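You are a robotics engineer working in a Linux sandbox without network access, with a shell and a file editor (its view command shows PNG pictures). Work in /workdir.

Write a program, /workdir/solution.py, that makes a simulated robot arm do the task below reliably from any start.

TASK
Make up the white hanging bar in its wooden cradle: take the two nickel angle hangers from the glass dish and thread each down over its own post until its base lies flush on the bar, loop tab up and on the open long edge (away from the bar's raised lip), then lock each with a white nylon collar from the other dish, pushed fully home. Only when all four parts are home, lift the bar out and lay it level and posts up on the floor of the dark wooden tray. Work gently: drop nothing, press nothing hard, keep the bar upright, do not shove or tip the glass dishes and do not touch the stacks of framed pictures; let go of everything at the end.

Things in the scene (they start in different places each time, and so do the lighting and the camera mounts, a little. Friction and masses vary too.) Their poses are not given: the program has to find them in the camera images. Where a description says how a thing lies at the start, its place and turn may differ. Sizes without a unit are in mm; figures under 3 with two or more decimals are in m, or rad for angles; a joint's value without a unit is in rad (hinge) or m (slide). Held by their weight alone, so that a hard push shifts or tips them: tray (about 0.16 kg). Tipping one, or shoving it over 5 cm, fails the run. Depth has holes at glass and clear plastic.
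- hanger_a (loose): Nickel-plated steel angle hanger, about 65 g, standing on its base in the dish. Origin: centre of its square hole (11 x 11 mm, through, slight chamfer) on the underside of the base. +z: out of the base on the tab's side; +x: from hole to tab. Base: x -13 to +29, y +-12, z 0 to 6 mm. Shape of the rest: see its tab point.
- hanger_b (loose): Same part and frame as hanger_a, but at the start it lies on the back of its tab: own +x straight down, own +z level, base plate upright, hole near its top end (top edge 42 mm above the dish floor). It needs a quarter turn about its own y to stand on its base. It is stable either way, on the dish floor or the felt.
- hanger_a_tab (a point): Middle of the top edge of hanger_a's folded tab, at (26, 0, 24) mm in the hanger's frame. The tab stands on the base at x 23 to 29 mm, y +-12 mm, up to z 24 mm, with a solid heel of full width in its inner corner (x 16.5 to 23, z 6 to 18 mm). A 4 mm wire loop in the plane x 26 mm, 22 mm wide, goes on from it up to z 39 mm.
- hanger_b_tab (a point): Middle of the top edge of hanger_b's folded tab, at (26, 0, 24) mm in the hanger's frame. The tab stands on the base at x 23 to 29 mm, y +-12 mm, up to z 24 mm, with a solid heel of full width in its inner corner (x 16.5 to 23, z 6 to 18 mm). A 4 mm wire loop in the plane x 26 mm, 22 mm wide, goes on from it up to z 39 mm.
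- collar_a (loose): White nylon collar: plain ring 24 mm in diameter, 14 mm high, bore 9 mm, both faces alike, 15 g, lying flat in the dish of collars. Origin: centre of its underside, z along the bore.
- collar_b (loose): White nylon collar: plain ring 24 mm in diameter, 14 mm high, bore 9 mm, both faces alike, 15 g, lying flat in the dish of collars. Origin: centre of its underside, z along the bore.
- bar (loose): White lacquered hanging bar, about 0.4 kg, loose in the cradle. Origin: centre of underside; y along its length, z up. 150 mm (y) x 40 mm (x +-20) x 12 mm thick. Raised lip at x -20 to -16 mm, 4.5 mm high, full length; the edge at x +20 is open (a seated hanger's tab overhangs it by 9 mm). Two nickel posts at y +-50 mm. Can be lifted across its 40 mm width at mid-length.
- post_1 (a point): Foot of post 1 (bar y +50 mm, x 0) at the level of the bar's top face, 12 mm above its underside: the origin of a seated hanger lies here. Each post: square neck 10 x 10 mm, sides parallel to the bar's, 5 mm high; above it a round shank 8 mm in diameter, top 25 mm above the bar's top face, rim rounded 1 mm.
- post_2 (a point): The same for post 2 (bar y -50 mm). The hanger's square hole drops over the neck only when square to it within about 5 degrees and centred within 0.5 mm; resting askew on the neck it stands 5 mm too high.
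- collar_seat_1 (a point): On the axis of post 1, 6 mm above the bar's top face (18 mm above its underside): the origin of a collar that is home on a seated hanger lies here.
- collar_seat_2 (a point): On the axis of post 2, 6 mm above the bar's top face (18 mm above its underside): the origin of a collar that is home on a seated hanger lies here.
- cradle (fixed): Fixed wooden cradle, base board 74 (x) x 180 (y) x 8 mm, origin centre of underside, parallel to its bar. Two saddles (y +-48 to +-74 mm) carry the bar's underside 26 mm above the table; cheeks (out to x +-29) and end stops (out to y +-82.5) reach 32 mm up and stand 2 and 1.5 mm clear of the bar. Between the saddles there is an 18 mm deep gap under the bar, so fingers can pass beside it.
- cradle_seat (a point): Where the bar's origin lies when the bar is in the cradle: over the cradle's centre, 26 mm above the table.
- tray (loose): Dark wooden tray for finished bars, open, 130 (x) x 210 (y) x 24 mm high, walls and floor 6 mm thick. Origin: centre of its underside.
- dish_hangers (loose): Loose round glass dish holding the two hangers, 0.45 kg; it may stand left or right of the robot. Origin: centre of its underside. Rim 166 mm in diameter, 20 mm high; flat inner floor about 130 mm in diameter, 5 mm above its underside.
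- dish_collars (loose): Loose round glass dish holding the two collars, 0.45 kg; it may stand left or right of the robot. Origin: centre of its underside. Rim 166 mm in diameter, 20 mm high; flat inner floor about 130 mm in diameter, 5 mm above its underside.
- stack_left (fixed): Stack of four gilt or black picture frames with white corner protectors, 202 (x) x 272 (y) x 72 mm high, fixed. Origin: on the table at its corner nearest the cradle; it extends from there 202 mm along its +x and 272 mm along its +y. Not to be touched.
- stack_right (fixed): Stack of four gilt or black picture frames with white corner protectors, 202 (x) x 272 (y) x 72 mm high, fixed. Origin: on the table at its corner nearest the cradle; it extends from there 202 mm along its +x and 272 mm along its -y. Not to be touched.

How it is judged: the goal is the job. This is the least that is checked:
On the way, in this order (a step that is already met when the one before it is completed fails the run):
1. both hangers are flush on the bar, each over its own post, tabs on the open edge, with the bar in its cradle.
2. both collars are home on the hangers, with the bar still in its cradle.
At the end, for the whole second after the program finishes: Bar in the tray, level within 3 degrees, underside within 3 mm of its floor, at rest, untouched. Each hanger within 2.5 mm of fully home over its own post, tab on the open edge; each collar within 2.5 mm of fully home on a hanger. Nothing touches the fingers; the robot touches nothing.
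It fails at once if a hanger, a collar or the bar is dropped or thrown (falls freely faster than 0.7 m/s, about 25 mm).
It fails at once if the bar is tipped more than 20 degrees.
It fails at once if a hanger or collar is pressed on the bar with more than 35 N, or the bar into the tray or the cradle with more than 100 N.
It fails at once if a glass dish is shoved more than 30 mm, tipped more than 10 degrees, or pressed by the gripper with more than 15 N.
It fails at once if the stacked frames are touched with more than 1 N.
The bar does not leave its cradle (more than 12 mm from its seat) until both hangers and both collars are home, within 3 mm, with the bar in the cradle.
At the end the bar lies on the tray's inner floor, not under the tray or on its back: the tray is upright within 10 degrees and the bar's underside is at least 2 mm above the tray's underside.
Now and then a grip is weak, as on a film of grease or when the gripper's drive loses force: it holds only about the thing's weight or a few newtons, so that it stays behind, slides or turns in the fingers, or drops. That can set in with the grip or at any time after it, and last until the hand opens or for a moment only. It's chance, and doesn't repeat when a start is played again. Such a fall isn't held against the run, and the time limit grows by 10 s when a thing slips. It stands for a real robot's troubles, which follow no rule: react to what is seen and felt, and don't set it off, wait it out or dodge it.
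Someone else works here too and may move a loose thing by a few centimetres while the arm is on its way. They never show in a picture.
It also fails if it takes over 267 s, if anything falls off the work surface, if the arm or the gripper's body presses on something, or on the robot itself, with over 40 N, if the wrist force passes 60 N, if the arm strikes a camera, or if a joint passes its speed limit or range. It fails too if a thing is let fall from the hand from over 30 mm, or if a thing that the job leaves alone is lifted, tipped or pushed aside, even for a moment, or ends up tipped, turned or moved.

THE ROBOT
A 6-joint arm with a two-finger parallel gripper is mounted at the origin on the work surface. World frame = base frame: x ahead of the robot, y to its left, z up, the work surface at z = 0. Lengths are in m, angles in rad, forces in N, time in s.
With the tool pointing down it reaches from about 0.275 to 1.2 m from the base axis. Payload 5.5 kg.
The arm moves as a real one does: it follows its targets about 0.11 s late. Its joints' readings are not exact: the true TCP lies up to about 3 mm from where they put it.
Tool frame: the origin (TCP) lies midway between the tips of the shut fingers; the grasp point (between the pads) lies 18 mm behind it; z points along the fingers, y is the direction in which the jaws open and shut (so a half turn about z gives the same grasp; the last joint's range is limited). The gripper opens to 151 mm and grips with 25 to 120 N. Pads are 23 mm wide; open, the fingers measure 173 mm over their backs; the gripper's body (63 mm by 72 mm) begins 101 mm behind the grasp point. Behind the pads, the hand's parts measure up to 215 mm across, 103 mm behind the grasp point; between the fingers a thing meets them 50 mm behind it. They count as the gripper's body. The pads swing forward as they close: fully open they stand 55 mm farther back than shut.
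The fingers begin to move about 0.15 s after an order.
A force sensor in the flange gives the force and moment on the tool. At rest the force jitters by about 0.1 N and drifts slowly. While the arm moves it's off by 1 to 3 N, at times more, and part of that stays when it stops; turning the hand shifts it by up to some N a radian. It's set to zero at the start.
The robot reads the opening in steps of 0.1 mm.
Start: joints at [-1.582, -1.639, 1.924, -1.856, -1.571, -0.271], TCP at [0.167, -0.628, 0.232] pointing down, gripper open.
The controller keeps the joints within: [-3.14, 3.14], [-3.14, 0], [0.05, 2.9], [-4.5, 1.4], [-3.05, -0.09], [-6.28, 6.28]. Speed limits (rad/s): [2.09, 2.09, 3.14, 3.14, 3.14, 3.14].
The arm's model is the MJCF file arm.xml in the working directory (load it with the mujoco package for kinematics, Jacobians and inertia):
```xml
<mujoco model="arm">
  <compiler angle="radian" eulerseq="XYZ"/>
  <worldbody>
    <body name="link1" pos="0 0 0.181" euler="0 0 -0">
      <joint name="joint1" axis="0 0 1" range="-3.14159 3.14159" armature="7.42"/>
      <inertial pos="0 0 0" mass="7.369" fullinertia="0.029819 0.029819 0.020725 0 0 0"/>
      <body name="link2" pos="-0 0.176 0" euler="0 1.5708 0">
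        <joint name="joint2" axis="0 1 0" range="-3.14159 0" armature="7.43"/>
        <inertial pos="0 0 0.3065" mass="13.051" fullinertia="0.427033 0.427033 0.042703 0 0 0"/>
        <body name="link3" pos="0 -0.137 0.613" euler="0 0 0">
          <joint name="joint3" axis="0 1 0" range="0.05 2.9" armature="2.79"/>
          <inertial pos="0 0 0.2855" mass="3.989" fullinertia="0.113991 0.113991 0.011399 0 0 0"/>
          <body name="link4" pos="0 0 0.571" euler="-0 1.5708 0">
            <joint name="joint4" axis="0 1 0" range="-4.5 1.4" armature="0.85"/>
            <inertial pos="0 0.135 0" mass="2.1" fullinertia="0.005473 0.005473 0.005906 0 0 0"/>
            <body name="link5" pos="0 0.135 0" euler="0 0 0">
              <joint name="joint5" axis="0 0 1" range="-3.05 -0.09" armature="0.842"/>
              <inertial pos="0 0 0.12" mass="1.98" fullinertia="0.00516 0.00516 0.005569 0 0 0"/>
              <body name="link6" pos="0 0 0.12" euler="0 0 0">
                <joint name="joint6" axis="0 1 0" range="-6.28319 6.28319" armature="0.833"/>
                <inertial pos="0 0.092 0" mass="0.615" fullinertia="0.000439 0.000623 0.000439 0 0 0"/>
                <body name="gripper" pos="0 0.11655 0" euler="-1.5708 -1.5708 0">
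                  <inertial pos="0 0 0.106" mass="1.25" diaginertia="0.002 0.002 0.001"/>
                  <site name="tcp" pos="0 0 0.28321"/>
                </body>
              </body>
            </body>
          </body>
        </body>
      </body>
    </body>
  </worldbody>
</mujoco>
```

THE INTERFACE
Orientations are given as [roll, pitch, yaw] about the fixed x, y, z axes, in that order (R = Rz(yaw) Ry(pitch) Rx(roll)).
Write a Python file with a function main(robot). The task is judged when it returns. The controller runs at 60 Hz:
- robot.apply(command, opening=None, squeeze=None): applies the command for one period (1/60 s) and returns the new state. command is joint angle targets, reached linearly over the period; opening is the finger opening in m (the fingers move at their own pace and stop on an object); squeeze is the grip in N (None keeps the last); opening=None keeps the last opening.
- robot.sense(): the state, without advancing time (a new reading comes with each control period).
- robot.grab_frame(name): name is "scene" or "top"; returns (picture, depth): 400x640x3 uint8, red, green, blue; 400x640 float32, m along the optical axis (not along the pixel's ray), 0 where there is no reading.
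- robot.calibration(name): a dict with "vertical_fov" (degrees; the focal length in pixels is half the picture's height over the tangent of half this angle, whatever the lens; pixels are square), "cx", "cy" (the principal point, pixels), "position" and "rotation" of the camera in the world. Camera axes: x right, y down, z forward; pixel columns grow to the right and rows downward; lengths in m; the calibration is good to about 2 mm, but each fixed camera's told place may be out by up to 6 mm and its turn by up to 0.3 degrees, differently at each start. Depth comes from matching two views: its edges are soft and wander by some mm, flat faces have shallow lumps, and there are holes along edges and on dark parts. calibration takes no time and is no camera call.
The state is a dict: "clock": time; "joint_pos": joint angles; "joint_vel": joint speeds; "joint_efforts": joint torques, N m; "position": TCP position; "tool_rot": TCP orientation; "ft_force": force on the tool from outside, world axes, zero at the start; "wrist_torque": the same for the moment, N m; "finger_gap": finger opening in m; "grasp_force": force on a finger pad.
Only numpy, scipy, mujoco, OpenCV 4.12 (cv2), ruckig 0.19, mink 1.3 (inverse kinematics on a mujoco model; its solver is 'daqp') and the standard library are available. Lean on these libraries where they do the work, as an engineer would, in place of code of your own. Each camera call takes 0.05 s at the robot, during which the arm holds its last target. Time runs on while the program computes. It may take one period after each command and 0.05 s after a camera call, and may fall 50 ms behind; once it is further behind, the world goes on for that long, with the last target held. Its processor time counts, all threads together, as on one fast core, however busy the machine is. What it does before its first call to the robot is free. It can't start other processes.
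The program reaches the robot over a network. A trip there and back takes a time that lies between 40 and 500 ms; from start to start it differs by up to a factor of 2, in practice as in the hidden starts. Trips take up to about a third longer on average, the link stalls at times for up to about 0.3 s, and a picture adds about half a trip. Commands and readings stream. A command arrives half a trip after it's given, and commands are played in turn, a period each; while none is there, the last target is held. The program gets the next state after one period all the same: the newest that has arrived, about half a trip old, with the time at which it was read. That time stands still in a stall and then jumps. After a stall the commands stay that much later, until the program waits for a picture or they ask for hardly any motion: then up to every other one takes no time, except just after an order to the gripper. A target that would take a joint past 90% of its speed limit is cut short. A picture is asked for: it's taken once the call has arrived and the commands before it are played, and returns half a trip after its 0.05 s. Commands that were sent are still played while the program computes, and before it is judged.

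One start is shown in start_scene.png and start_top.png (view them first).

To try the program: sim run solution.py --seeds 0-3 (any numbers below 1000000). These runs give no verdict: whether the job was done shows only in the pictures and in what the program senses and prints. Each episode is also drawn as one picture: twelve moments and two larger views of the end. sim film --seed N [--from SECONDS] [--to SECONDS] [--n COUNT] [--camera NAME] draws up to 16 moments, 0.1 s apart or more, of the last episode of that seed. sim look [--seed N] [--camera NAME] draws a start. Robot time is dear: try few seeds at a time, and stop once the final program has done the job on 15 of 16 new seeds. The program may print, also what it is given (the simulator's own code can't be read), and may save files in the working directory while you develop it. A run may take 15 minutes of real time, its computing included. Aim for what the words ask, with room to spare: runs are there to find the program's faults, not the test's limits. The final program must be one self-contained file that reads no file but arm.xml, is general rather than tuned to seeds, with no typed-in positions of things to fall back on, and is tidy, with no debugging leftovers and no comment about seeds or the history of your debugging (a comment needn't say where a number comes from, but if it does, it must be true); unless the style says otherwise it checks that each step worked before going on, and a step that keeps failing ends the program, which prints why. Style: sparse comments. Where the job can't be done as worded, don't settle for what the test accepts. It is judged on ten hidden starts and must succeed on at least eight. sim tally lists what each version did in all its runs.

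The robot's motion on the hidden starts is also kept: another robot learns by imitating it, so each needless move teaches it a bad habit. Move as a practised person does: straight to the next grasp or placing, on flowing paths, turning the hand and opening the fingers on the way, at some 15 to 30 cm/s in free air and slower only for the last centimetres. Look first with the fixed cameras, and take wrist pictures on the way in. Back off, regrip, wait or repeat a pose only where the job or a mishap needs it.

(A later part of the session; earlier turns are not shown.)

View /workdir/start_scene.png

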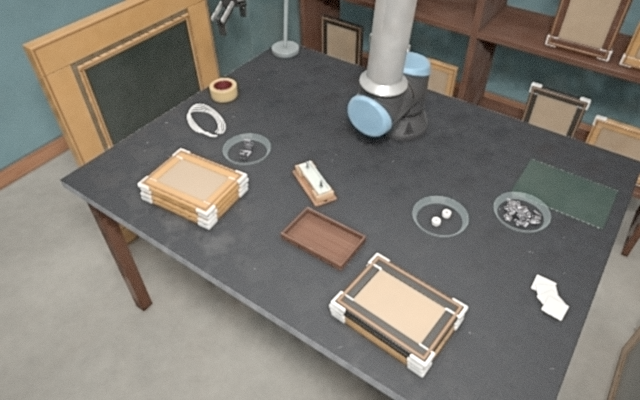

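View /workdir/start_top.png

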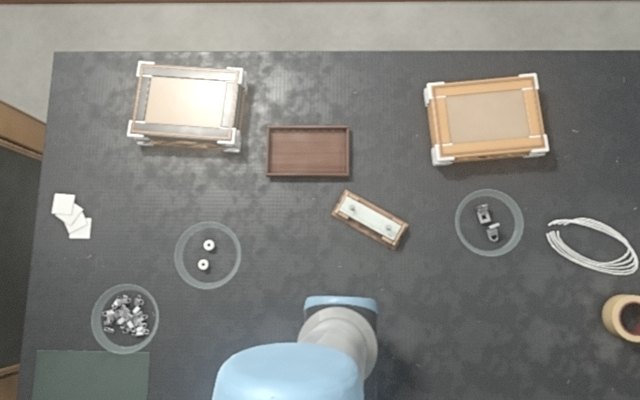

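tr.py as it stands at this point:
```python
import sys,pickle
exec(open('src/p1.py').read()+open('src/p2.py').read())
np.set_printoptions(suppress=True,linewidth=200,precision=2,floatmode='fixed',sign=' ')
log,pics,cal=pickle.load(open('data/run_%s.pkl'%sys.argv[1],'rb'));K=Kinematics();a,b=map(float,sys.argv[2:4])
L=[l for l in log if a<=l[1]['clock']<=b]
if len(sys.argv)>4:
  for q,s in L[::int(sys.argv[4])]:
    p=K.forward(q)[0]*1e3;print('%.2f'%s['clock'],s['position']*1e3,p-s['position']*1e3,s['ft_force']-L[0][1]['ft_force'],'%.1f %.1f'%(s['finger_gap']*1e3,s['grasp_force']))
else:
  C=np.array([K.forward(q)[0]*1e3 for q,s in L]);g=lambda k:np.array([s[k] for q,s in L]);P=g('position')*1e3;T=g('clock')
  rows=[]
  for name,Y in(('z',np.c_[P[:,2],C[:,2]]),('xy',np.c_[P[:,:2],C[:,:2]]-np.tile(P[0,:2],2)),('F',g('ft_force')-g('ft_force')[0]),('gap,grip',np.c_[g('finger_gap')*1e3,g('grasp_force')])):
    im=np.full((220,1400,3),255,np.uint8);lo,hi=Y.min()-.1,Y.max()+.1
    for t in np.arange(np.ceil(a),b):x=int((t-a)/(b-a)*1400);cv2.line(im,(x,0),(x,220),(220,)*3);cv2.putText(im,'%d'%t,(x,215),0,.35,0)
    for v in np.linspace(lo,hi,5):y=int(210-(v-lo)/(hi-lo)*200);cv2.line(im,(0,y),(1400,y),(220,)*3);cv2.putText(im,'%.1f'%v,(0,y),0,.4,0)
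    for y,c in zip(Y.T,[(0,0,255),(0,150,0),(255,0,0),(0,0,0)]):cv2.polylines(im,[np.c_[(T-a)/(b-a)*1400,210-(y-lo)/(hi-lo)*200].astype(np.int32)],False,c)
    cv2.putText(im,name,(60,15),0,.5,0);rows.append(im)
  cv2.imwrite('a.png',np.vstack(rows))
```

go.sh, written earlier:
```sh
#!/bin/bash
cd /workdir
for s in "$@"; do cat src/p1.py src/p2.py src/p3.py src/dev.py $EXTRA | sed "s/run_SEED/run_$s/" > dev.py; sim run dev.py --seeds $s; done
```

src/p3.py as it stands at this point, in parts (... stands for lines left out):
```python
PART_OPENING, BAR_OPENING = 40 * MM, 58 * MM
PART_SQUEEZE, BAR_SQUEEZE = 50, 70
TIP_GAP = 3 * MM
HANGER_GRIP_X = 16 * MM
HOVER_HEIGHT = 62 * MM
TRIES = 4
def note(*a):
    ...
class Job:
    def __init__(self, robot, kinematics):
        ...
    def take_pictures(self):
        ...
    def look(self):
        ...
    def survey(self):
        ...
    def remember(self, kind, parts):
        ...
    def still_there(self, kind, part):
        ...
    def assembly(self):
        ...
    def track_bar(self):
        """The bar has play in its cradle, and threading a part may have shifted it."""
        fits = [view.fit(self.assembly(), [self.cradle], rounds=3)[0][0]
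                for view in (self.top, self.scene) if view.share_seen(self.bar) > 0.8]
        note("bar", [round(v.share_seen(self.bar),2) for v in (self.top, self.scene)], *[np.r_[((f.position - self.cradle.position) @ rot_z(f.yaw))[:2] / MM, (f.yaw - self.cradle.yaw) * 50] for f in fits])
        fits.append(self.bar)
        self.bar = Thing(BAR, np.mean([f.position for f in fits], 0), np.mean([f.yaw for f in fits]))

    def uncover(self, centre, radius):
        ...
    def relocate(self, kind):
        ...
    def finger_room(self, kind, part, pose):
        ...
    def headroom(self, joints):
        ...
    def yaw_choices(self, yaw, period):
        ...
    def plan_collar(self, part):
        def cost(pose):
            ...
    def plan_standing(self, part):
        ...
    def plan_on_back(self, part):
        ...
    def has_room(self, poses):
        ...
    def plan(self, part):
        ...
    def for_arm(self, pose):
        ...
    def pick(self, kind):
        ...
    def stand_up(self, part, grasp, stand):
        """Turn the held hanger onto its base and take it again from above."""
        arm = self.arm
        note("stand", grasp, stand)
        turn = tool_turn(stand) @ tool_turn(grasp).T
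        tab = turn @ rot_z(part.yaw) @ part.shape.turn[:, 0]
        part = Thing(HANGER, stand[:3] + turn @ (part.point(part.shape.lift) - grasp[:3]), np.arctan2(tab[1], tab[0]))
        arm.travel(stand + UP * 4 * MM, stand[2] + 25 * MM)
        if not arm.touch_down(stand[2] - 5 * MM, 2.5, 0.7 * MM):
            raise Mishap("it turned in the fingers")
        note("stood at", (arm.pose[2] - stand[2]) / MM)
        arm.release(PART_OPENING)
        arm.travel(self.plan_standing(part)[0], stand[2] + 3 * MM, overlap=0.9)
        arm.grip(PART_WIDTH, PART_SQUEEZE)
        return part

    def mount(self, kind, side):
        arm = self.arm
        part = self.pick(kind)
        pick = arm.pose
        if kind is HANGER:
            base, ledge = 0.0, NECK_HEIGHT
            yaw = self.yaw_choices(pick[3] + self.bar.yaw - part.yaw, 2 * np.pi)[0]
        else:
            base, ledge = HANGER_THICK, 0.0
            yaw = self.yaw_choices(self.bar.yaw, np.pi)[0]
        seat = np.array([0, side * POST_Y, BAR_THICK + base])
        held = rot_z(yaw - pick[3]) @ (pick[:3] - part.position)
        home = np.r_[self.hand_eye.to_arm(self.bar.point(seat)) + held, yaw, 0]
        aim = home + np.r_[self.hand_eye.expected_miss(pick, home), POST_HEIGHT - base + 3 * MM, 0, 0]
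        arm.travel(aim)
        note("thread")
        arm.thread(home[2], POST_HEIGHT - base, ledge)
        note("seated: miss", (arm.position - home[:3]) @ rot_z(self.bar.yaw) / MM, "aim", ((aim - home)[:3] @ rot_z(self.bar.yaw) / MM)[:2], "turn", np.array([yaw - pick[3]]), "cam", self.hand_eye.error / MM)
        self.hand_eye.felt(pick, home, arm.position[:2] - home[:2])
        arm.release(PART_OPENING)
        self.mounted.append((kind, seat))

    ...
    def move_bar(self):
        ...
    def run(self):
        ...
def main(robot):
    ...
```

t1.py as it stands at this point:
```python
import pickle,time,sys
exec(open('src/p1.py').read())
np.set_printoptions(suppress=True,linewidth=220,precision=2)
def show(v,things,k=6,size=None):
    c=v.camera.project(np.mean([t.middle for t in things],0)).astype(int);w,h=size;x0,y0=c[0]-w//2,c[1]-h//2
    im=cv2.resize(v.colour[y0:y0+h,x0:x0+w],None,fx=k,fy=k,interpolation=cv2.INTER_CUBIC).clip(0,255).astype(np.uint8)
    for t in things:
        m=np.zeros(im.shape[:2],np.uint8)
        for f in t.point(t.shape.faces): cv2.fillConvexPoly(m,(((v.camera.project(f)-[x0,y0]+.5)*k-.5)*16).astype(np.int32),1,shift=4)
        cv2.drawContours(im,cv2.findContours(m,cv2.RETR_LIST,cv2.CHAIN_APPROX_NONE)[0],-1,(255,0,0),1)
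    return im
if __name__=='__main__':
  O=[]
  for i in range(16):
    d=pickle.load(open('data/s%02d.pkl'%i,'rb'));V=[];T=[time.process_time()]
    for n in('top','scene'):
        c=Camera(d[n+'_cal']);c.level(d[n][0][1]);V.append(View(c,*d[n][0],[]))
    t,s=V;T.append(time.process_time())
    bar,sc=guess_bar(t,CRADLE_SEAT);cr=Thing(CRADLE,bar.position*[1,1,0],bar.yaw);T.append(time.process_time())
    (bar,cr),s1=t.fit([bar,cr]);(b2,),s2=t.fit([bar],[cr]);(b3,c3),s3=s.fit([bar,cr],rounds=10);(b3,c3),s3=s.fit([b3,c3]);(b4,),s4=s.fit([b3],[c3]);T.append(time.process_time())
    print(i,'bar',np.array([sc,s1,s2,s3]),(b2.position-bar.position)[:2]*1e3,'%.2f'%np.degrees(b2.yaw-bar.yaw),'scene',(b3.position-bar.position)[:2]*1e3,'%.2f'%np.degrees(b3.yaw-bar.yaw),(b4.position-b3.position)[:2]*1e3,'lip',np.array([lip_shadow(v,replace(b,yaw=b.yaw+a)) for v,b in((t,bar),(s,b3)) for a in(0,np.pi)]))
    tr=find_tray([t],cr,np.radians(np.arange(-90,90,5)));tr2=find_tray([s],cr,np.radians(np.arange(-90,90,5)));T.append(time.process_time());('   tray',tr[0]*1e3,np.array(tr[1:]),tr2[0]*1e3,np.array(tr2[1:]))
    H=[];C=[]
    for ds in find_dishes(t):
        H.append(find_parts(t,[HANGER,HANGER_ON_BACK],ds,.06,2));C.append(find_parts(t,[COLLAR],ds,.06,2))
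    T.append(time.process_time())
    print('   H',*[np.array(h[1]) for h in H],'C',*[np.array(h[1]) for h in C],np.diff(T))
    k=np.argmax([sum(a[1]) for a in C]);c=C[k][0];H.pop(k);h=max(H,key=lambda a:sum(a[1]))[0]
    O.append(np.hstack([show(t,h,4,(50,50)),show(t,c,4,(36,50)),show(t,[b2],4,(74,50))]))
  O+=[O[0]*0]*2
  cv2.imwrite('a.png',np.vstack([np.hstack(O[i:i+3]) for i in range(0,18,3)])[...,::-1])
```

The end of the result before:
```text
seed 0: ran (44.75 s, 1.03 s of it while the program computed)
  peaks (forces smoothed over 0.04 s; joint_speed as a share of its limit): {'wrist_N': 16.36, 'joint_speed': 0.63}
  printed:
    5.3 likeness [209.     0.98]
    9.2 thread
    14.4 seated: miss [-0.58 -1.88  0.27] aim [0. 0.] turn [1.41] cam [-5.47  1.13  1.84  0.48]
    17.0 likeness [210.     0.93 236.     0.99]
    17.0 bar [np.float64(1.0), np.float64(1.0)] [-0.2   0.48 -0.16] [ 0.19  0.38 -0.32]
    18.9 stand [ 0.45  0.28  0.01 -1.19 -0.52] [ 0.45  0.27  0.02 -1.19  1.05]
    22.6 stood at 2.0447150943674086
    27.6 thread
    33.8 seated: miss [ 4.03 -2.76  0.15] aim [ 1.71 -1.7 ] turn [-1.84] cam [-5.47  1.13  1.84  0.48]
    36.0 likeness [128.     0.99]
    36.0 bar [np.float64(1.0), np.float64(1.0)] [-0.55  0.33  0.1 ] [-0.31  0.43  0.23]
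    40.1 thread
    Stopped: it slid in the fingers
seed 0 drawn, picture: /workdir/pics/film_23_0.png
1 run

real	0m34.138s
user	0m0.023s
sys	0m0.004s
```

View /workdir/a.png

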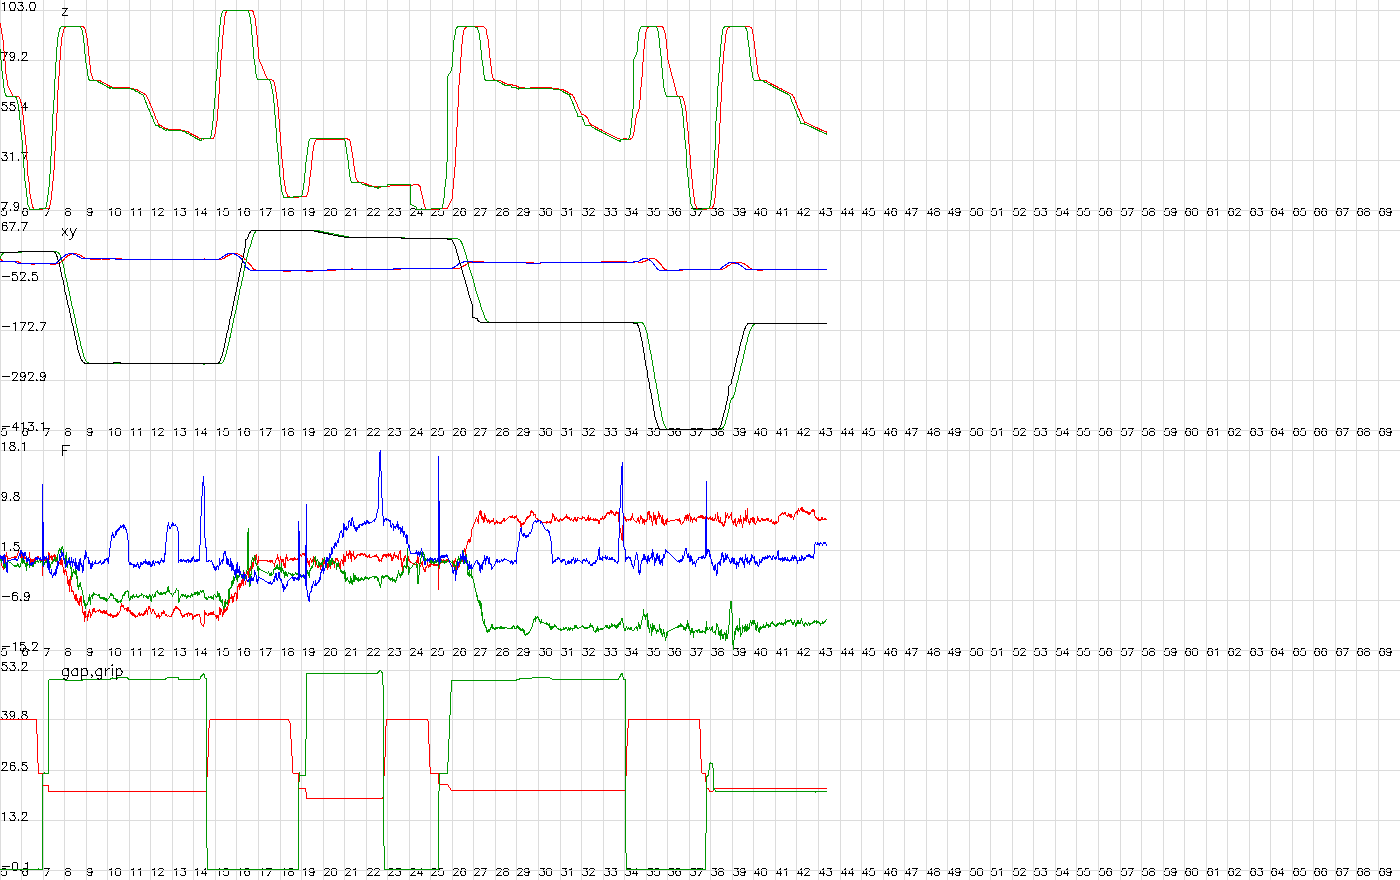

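```bash
cd /workdir; python tr.py 0 37.4 38.1 2;python tr.py 0 42.3 44 4; python - <<'E'
s=open('src/p3.py').read()
s=s.replace("stand + UP * 4 * MM","stand + UP * 6 * MM").replace("[round(v.share_seen(self.bar),2) for v in (self.top, self.scene)]","np.array([v.share_seen(self.bar) for v in (self.top, self.scene)])")
s=s.replace("        arm.release(PART_OPENING)\n        self.mounted","""        note("e", np.linalg.lstsq(*(lambda r:(r[:,:4],r[:,4]))(np.vstack([np.eye(4, 5) / [3, 3, 0.7, 0.7, 1]] + self.hand_eye.seatings)))[0])
        arm.release(PART_OPENING)\n        self.mounted""")
open('src/p3.py','w').write(s)
E
./go.sh 1 2 3
```

```text
37.40 [ 448.90 -197.45    8.16] [ 0.16 -0.14 -0.16] [ 0.00  0.00  0.00] 40.0 0.0
37.43 [ 448.94 -197.49    8.03] [ 0.12 -0.10 -0.03] [ 0.04 -0.10  0.28] 40.0 0.0
37.47 [ 448.98 -197.52    7.99] [ 0.08 -0.07  0.01] [ 0.05  0.18  0.27] 40.0 0.0
37.50 [ 449.01 -197.55    7.98] [ 0.05 -0.04  0.02] [ 0.29 -0.45  0.22] 36.2 0.0
37.53 [ 449.03 -197.56    7.98] [ 0.03 -0.02  0.02] [ 0.04 -0.16  0.33] 31.0 0.0
37.57 [ 449.04 -197.57    7.98] [ 0.02 -0.01  0.04] [ 0.11 -0.48  0.05] 26.4 0.0
37.60 [ 449.05 -197.58    7.99] [ 0.01 -0.01  0.18] [-0.17 -0.13  0.02] 25.6 0.0
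37.63 [ 449.05 -197.58    7.99] [ 0.01 -0.00  0.36] [ 0.24 -0.36  0.28] 25.5 0.0
37.67 [ 449.06 -197.58    8.00] [ 0.00 -0.00  0.44] [ 0.04 -0.22  0.29] 25.5 0.0
37.70 [ 449.05 -197.58    8.02] [ 0.01 -0.00  0.42] [-0.15 -0.33  0.07] 25.5 0.0
37.73 [ 449.05 -197.57    8.08] [ 0.01 -0.01  0.35] [-0.21 -0.19  0.38] 25.5 0.0
37.76 [ 449.04 -197.57    8.16] [ 0.02 -0.01  0.28] [-0.08 -0.40  0.45] 24.9 0.0
37.80 [ 449.20 -197.72    8.45] [-0.14  0.14 -0.01] [ 0.43 -0.08  4.18] 21.5 24.9
37.83 [ 449.24 -197.76    8.55] [-0.18  0.18 -0.11] [-0.02  0.36  0.97] 21.5 24.9
37.87 [ 449.19 -197.72    8.54] [-0.14  0.13 -0.10] [-0.28  0.11  1.28] 21.5 24.9
37.90 [ 449.18 -197.70    8.54] [-0.12  0.12  0.02] [-0.26  0.06  1.58] 21.5 24.9
37.93 [ 449.17 -197.70    8.54] [-0.11  0.11  0.46] [-0.29  0.22  1.48] 20.9 27.9
37.97 [ 449.13 -197.66    8.51] [-0.07  0.07  1.47] [-0.42  0.17  0.75] 20.9 28.4
38.00 [ 449.12 -197.65    8.51] [-0.07  0.07  3.18] [ 0.05  0.17  0.42] 20.9 28.4
38.03 [ 449.09 -197.62    8.56] [-0.03  0.03  5.62] [-0.25  0.51 -0.51] 20.9 28.3
38.07 [ 449.00 -197.53    8.75] [ 0.06 -0.06  8.70] [-0.56  0.61 -0.86] 20.9 28.3
38.10 [ 448.95 -197.49    9.30] [ 0.11 -0.10 12.19] [-0.00 -0.04 -0.50] 20.9 28.3
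42.30 [ 448.75   58.04   50.71] [-0.19 -0.06 -1.48] [ 0.00  0.00  0.00] 21.5 20.7
42.37 [ 448.69   58.06   49.68] [-0.13 -0.07 -0.81] [-0.26  0.23  0.49] 21.5 20.7
42.43 [ 448.70   58.06   49.38] [-0.14 -0.07 -0.96] [-0.25  0.30  0.57] 21.5 20.7
42.50 [ 448.73   58.04   49.11] [-0.17 -0.05 -0.90] [-0.72 -0.03  0.58] 21.5 20.7
42.57 [ 448.72   58.04   48.71] [-0.16 -0.06 -0.91] [-0.80  0.06  0.70] 21.5 20.7
42.63 [ 448.73   58.04   48.41] [-0.16 -0.05 -0.92] [-0.58  0.17  0.84] 21.5 20.7
42.70 [ 448.73   58.04   48.07] [-0.17 -0.05 -0.91] [ 0.04  0.32  0.53] 21.5 20.7
42.77 [ 448.73   58.04   47.73] [-0.16 -0.06 -0.92] [ 0.05  0.54  0.65] 21.5 20.7
42.83 [ 448.72   58.03   47.41] [-0.16 -0.04 -0.88] [-0.88  0.44  2.43] 21.5 20.7
42.90 [ 448.74   58.01   47.10] [-0.17 -0.02 -0.92] [-1.41  0.80  2.61] 21.5 20.7
42.97 [ 448.73   58.01   46.78] [-0.17 -0.02 -0.92] [-1.56  0.62  2.65] 21.5 20.7
43.02 [ 448.73   58.01   46.50] [-0.17 -0.02 -0.96] [-1.63  0.32  2.54] 21.5 20.7
43.10 [ 448.73   58.01   46.14] [-0.17 -0.02 -0.92] [-1.59  0.00  2.79] 21.5 20.7
43.17 [ 448.73   58.01   45.83] [-0.17 -0.02 -0.93] [-1.33  0.32  2.69] 21.6 20.7
43.23 [ 448.74   58.00   45.55] [-0.17 -0.02 -0.96] [-1.69  0.41  3.00] 21.6 20.7
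43.30 [ 448.73   58.01   45.20] [-0.17 -0.02 -0.92] [-1.42  0.41  3.04] 21.6 20.7
43.37 [ 448.73   58.01   44.91] [-0.17 -0.02 -0.93] [-1.66  0.93  2.40] 21.6 20.7
seed 1: ran (70.12 s, 1.17 s of it while the program computed)
  peaks (forces smoothed over 0.04 s; joint_speed as a share of its limit): {'wrist_N': 15.83, 'joint_speed': 0.63}
  printed:
    3.3 likeness [218.     0.83]
    7.3 thread
    13.4 seated: miss [-0.33 -1.07  0.25] aim [0. 0.] turn [1.51] cam [ 2.52 -2.92 -4.71  0.4 ]
    13.4 e [ 0. -0.  0. -0.]
    15.9 likeness [180.     0.66]
    15.9 bar [0.96 1.  ] [ 0.56  0.14 -0.08] [ 0.75 -0.   -0.75]
    17.7 stand [ 0.42 -0.25  0.01  0.82  0.52] [ 0.42 -0.27  0.02  0.82 -1.05]
    21.3 stood at 3.2295744562351736
    25.9 thread
    32.5 seated: miss [ 2.7  -1.37  0.25] aim [ 0.69 -0.97] turn [-0.93] cam [ 2.52 -2.92 -4.71  0.4 ]
    32.5 e [ 0. -0.  0.  0.]
    34.8 likeness [154.   1.]
    34.8 bar [0.81 1.  ] [ 0.24  0.1  -0.93] [ 0.93  1.   -1.35]
    38.8 thread
    47.1 seated: miss [-1.72 -1.83  0.33] aim [ 0.89 -1.23] turn [-0.19] cam [ 2.56 -2.8  -4.54  0.19]
    47.1 e [ 0. -0. -0.  0.]
    49.6 likeness [160.     0.99]
    49.6 bar [0.96 1.  ] [ 0.2   0.54 -0.97] [ 1.49  0.48 -0.56]
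    53.5 thread
    58.5 seated: miss [-1.62 -1.61  0.28] aim [-0.36 -1.42] turn [0.] cam [ 2.56 -2.79 -4.48  0.13]
    58.5 e [ 0. -0. -0.  0.]
    63.8 tray [ 0.66 -0.03  0.01] 0.06981317007977317 0.5329229
    64.6 tray [ 0.65 -0.03  0.01] 0.17453292519943295 0.41604388
    67.5 bar down 1.3032789878903839
    The bar is made up and lies in the tray.
seed 1 drawn, picture: /workdir/pics/film_24_1.png
1 run
seed 2: ran (66.75 s, 0.96 s of it while the program computed)
  peaks (forces smoothed over 0.04 s; joint_speed as a share of its limit): {'wrist_N': 16.46, 'joint_speed': 0.63}; upsets: ['tray was moved 19 mm at 3.7 s']
  printed:
    5.4 likeness [213.     0.96]
    9.4 thread
    15.1 seated: miss [-0.57 -0.9   0.31] aim [0. 0.] turn [1.21] cam [-2.88  0.11  3.85  0.36]
    15.1 e [ 0. -0.  0. -0.]
    17.9 likeness [228.     0.96 213.     0.9 ]
    17.9 bar [1. 1.] [-0.08  0.31 -0.11] [0.29 1.59 0.02]
    19.9 stand [ 0.37  0.28  0.01 -1.37 -0.52] [ 0.38  0.26  0.02 -1.37  1.05]
    23.9 stood at 1.6009843255002203
    28.8 thread
    Stopped: it does not go home
seed 2 drawn, picture: /workdir/pics/film_25_2.png
1 run
seed 3: ran (41.68 s, 0.92 s of it while the program computed)
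  peaks (forces smoothed over 0.04 s; joint_speed as a share of its limit): {'wrist_N': 16.07, 'joint_speed': 0.64}; upsets: ['tray was moved 25 mm at 6.2 s']
  printed:
    3.3 likeness [187.     0.98]
    7.5 thread
    14.2 seated: miss [ 0.9  -0.79  0.3 ] aim [0. 0.] turn [-2.15] cam [-1.28  0.07 -0.02 -0.25]
    14.2 e [ 0. -0.  0. -0.]
    17.0 likeness [241.     0.96 195.     0.62]
    17.0 bar [1. 1.] [-1.28  0.26  0.82] [-0.91  0.74  0.95]
    18.9 stand [ 0.39 -0.3   0.01 -1.63  0.52] [ 0.38 -0.28  0.02 -2.33 -1.05]
    22.6 stood at 2.1217796343733912
    27.3 thread
    Stopped: it does not go over the post
seed 3 drawn, picture: /workdir/pics/film_26_3.png
1 run
```

```bash
cd /workdir; python tr.py 2 29 45; mv a.png b.png; python tr.py 3 27.5 41; mv a.png c.png;  python tr.py 1 35 70
```

View /workdir/b.png

View /workdir/c.png

View /workdir/a.png

View /workdir/pics/film_24_1.png

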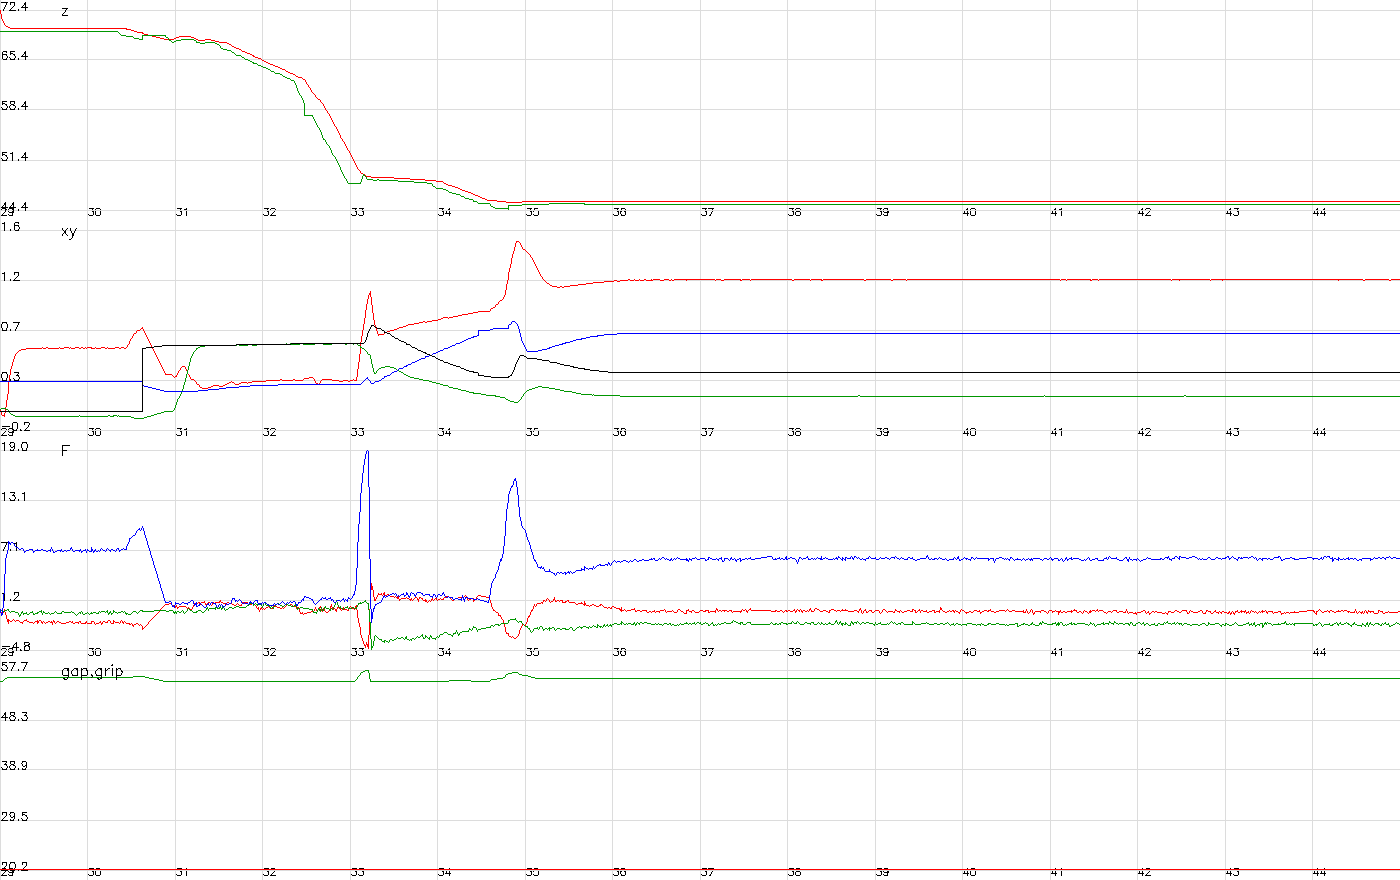

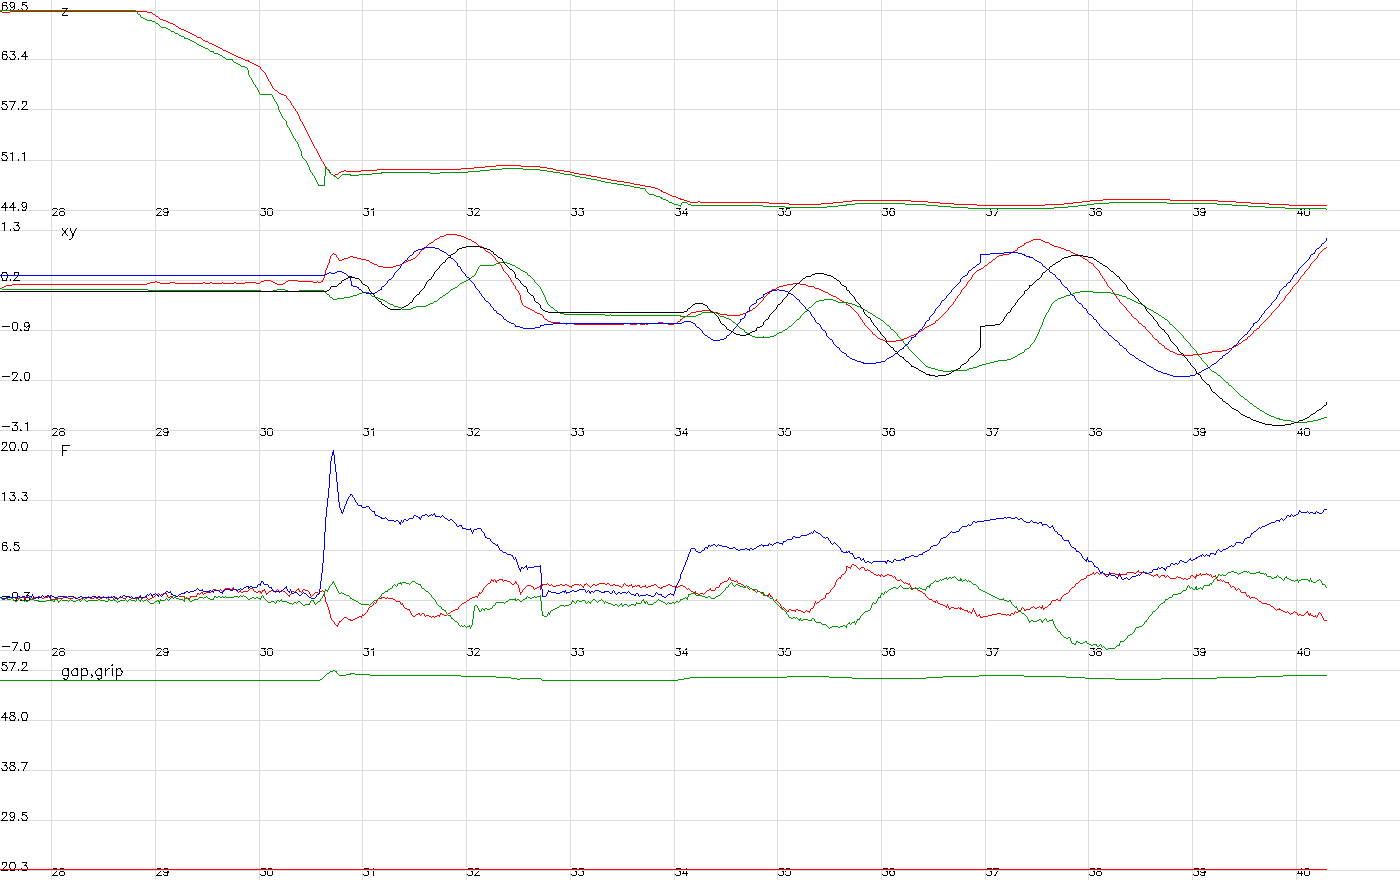

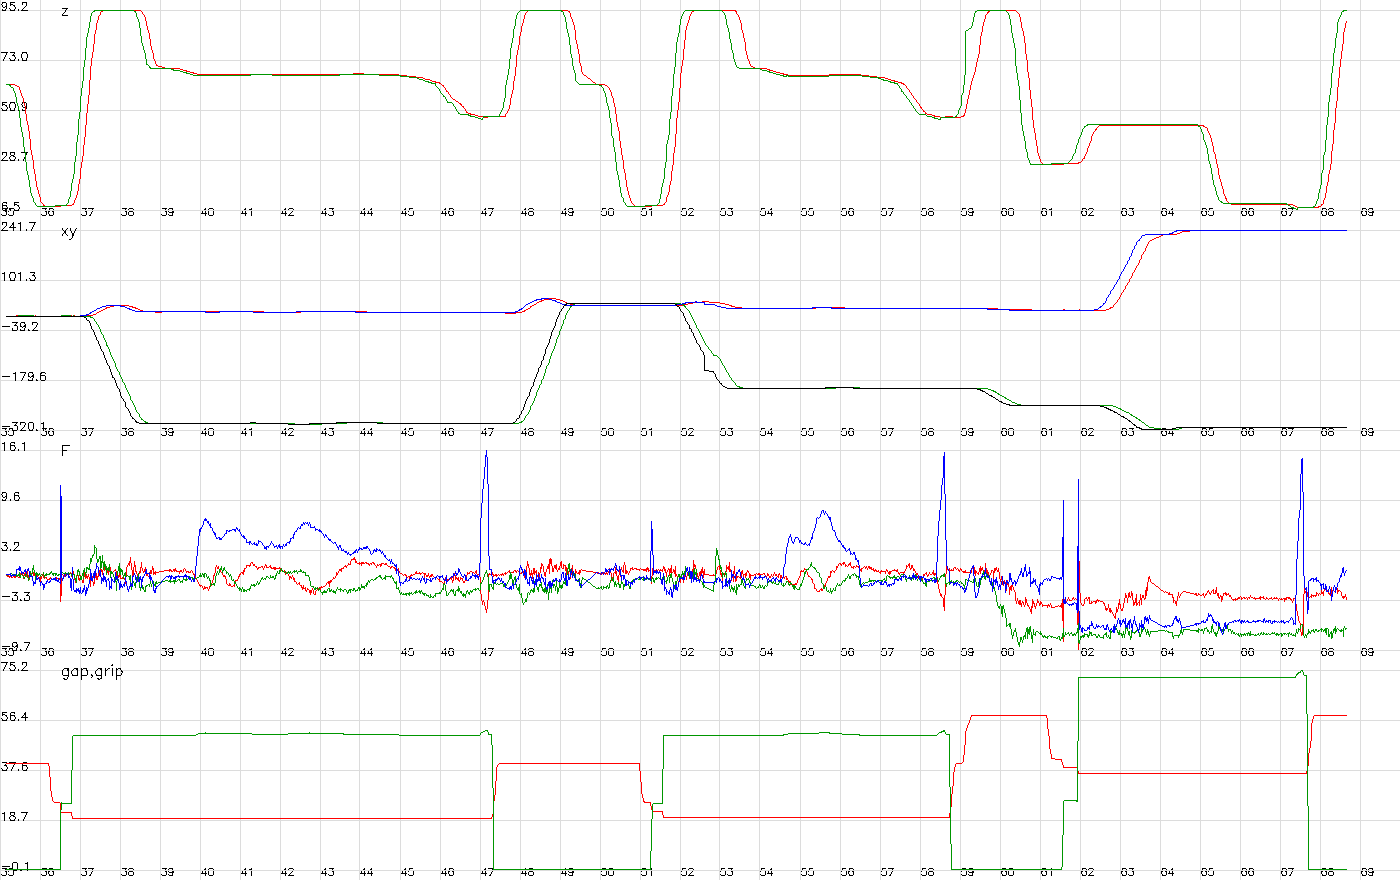

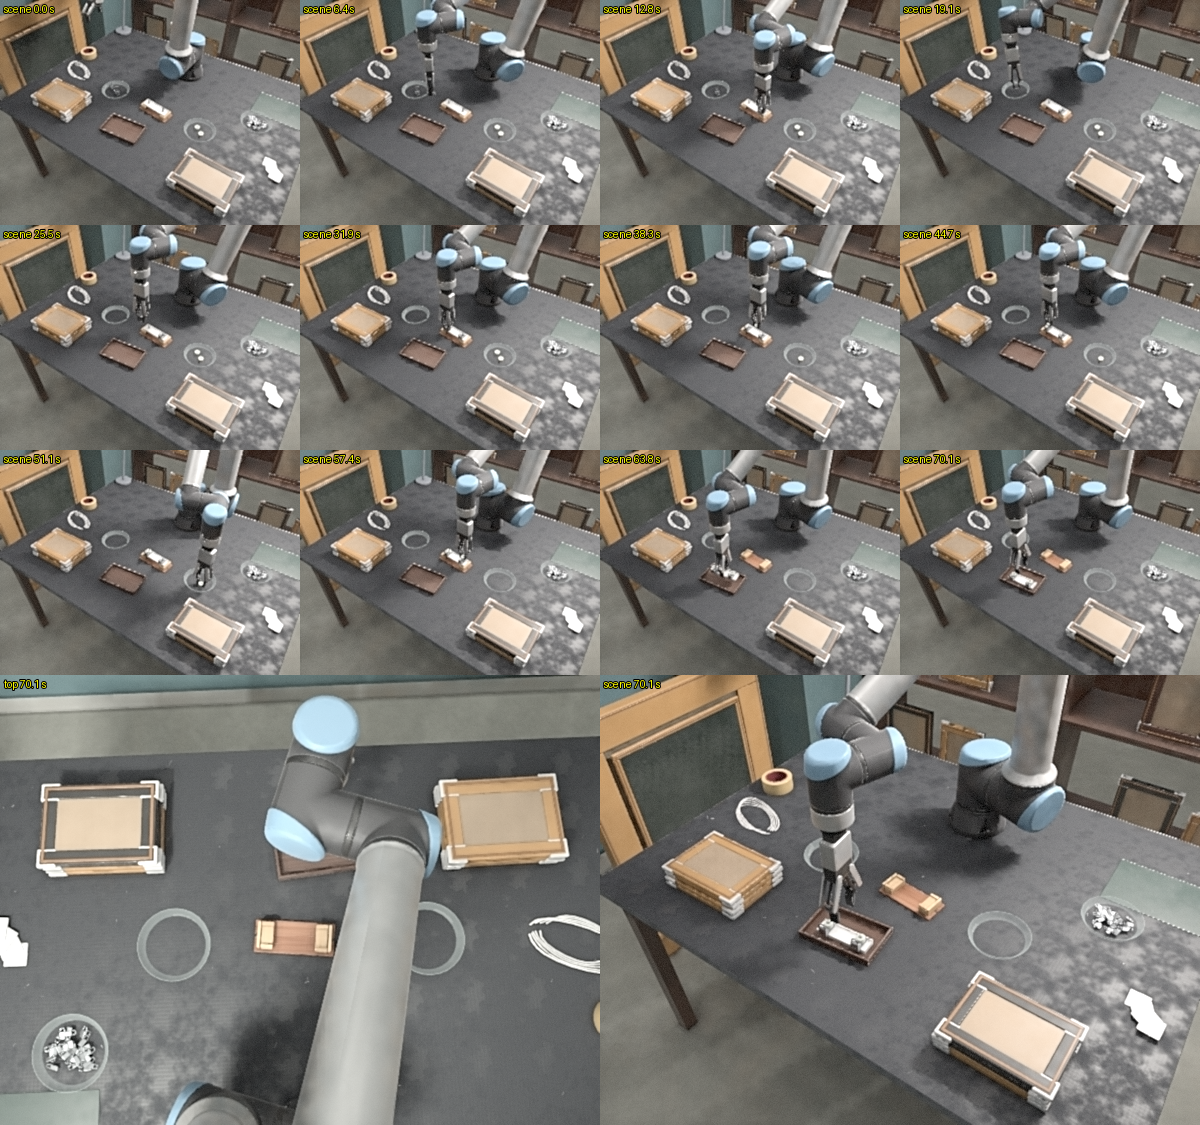

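```bash
cd /workdir; python tr.py 3 22.2 25.6 5; sim film --seed 3 --from 18 --to 29 --n 16; cat > pv.py <<'E'
import sys
exec(open('t1.py').read().split("if __name__")[0])
E
```

```text
22.21 [ 378.61 -279.92   20.73] [ 0.03 -0.02 -0.60] [ 0.00  0.00  0.00] 19.2 51.8
22.29 [ 378.62 -279.93   20.37] [ 0.02 -0.02 -0.63] [-0.09  0.30  0.30] 19.2 51.8
22.37 [ 378.61 -279.92   20.07] [ 0.03 -0.02 -0.60] [ 0.05  0.46  0.23] 19.2 51.8
22.46 [ 378.61 -279.92   19.68] [ 0.03 -0.02 -0.60] [-0.62  0.92  0.15] 19.2 51.8
22.54 [ 378.61 -279.92   19.34] [ 0.02 -0.02 -0.59] [-0.40  0.37  0.43] 19.2 51.8
22.62 [ 378.64 -279.97   19.08] [ 0.00  0.03 -0.69] [-0.37  0.86  4.36] 19.2 52.0
22.70 [ 378.76 -280.13   18.96] [-0.12  0.18  0.12] [-1.53  1.64  9.40] 19.2 52.3
22.78 [ 378.78 -280.12   19.10] [-0.14  0.18 -0.02] [-0.18 -0.22  3.07] 19.2 51.9
22.87 [ 378.73 -280.01   19.12] [-0.09  0.06 -0.04] [-0.15  0.73 -0.24] 21.8 23.7
22.94 [ 378.65 -279.95   19.08] [-0.01  0.01 -0.00] [ 0.04  0.59  0.97] 33.4 0.0
23.04 [ 378.64 -279.95   19.08] [-0.00  0.00  0.26] [-0.03  0.56  0.52] 40.0 0.0
23.12 [ 378.63 -279.95   19.10] [ 0.04  0.04  0.85] [ 0.24  0.63  0.19] 40.0 0.0
23.20 [ 378.57 -279.93   19.41] [ 0.19  0.11  0.55] [ 0.55  0.99 -0.09] 40.0 0.0
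23.29 [ 378.50 -279.79   19.63] [ 0.41  0.13  0.33] [ 0.64  0.99 -0.96] 40.0 0.0
23.36 [ 378.56 -279.68   19.61] [ 0.56  0.24  0.35] [ 1.01  0.23 -0.50] 40.0 0.0
23.45 [ 378.56 -279.43   19.53] [ 0.79  0.24  0.43] [ 0.82  1.67 -0.82] 40.0 0.0
23.53 [ 378.63 -279.19   19.53] [ 0.96  0.25  0.43] [ 0.35  0.76 -0.46] 40.0 0.0
23.62 [ 378.81 -278.98   19.61] [ 1.01  0.28  0.35] [ 1.12  1.03  0.39] 40.0 0.0
23.70 [ 379.04 -278.77   19.66] [ 1.02  0.31  0.30] [-0.32  0.81  0.58] 40.0 0.0
23.78 [ 379.29 -278.54   19.67] [ 0.99  0.33  0.29] [-0.22  1.04  0.16] 40.0 0.0
23.87 [ 379.56 -278.29   19.66] [ 0.96  0.33  0.30] [ 0.82  1.18  0.75] 40.0 0.0
23.96 [ 379.84 -278.02   19.64] [ 0.90  0.30  0.31] [ 0.51  0.89  1.09] 40.0 0.0
24.03 [ 380.08 -277.79   19.63] [ 0.90  0.32  0.33] [ 1.36  1.16  0.73] 40.0 0.0
24.12 [ 380.33 -277.47   19.60] [ 0.87  0.24  0.35] [ 0.22  1.73  0.43] 40.0 0.0
24.21 [ 380.69 -277.33   19.69] [ 0.69  0.29 -0.70] [ 0.67  0.73  0.96] 40.0 0.0
24.28 [ 380.90 -277.17   19.59] [ 0.60  0.25 -4.53] [-0.07  0.54  1.32] 40.0 0.0
24.38 [ 381.23 -277.29   18.05] [ 0.32  0.43 -7.66] [-0.04 -0.27  1.64] 40.0 0.0
24.46 [ 381.38 -277.35   14.30] [ 0.17  0.49 -6.15] [-0.92 -0.71  1.45] 40.0 0.0
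24.54 [ 381.32 -277.15   10.31] [ 0.23  0.30 -2.31] [-0.51  0.06  0.75] 40.0 0.0
24.62 [ 381.31 -276.93    8.40] [ 0.24  0.08 -0.40] [ 0.03  0.41  0.73] 40.0 0.0
24.71 [ 381.43 -276.88    8.02] [ 0.12  0.02 -0.02] [ 0.07  0.44  1.24] 40.0 0.0
24.79 [ 381.51 -276.87    7.99] [ 0.04  0.01  0.01] [-0.30  0.43  1.02] 31.0 0.0
24.88 [ 381.54 -276.85    7.99] [ 0.02  0.00  0.28] [-0.07  0.82  1.03] 25.5 0.0
24.95 [ 381.54 -276.85    8.03] [ 0.01 -0.00  0.41] [ 0.06  0.64  1.11] 25.5 0.0
25.03 [ 381.67 -277.01    8.43] [-0.12  0.16  0.01] [ 1.60  0.01  5.68] 22.6 24.6
25.12 [ 381.65 -276.99    8.53] [-0.09  0.14 -0.06] [-0.11  1.17  1.68] 22.6 24.9
25.20 [ 381.63 -276.97    8.53] [-0.08  0.12  1.45] [-0.13  1.08  1.96] 22.6 24.9
25.27 [ 381.55 -276.85    8.63] [ 0.01 -0.01  7.08] [-0.01  1.29 -0.01] 22.6 24.7
25.37 [ 381.43 -276.69   10.75] [ 0.12 -0.17 15.57] [ 0.62  0.65 -0.81] 20.9 50.2
25.45 [ 381.31 -276.51   16.70] [ 0.25 -0.35 24.74] [-0.07  1.00 -0.75] 20.9 50.2
25.52 [ 381.30 -276.50   26.16] [ 0.50 -0.10 32.44] [ 0.10  0.35 -1.59] 20.9 50.2
picture: /workdir/pics/part_0_3.png
```

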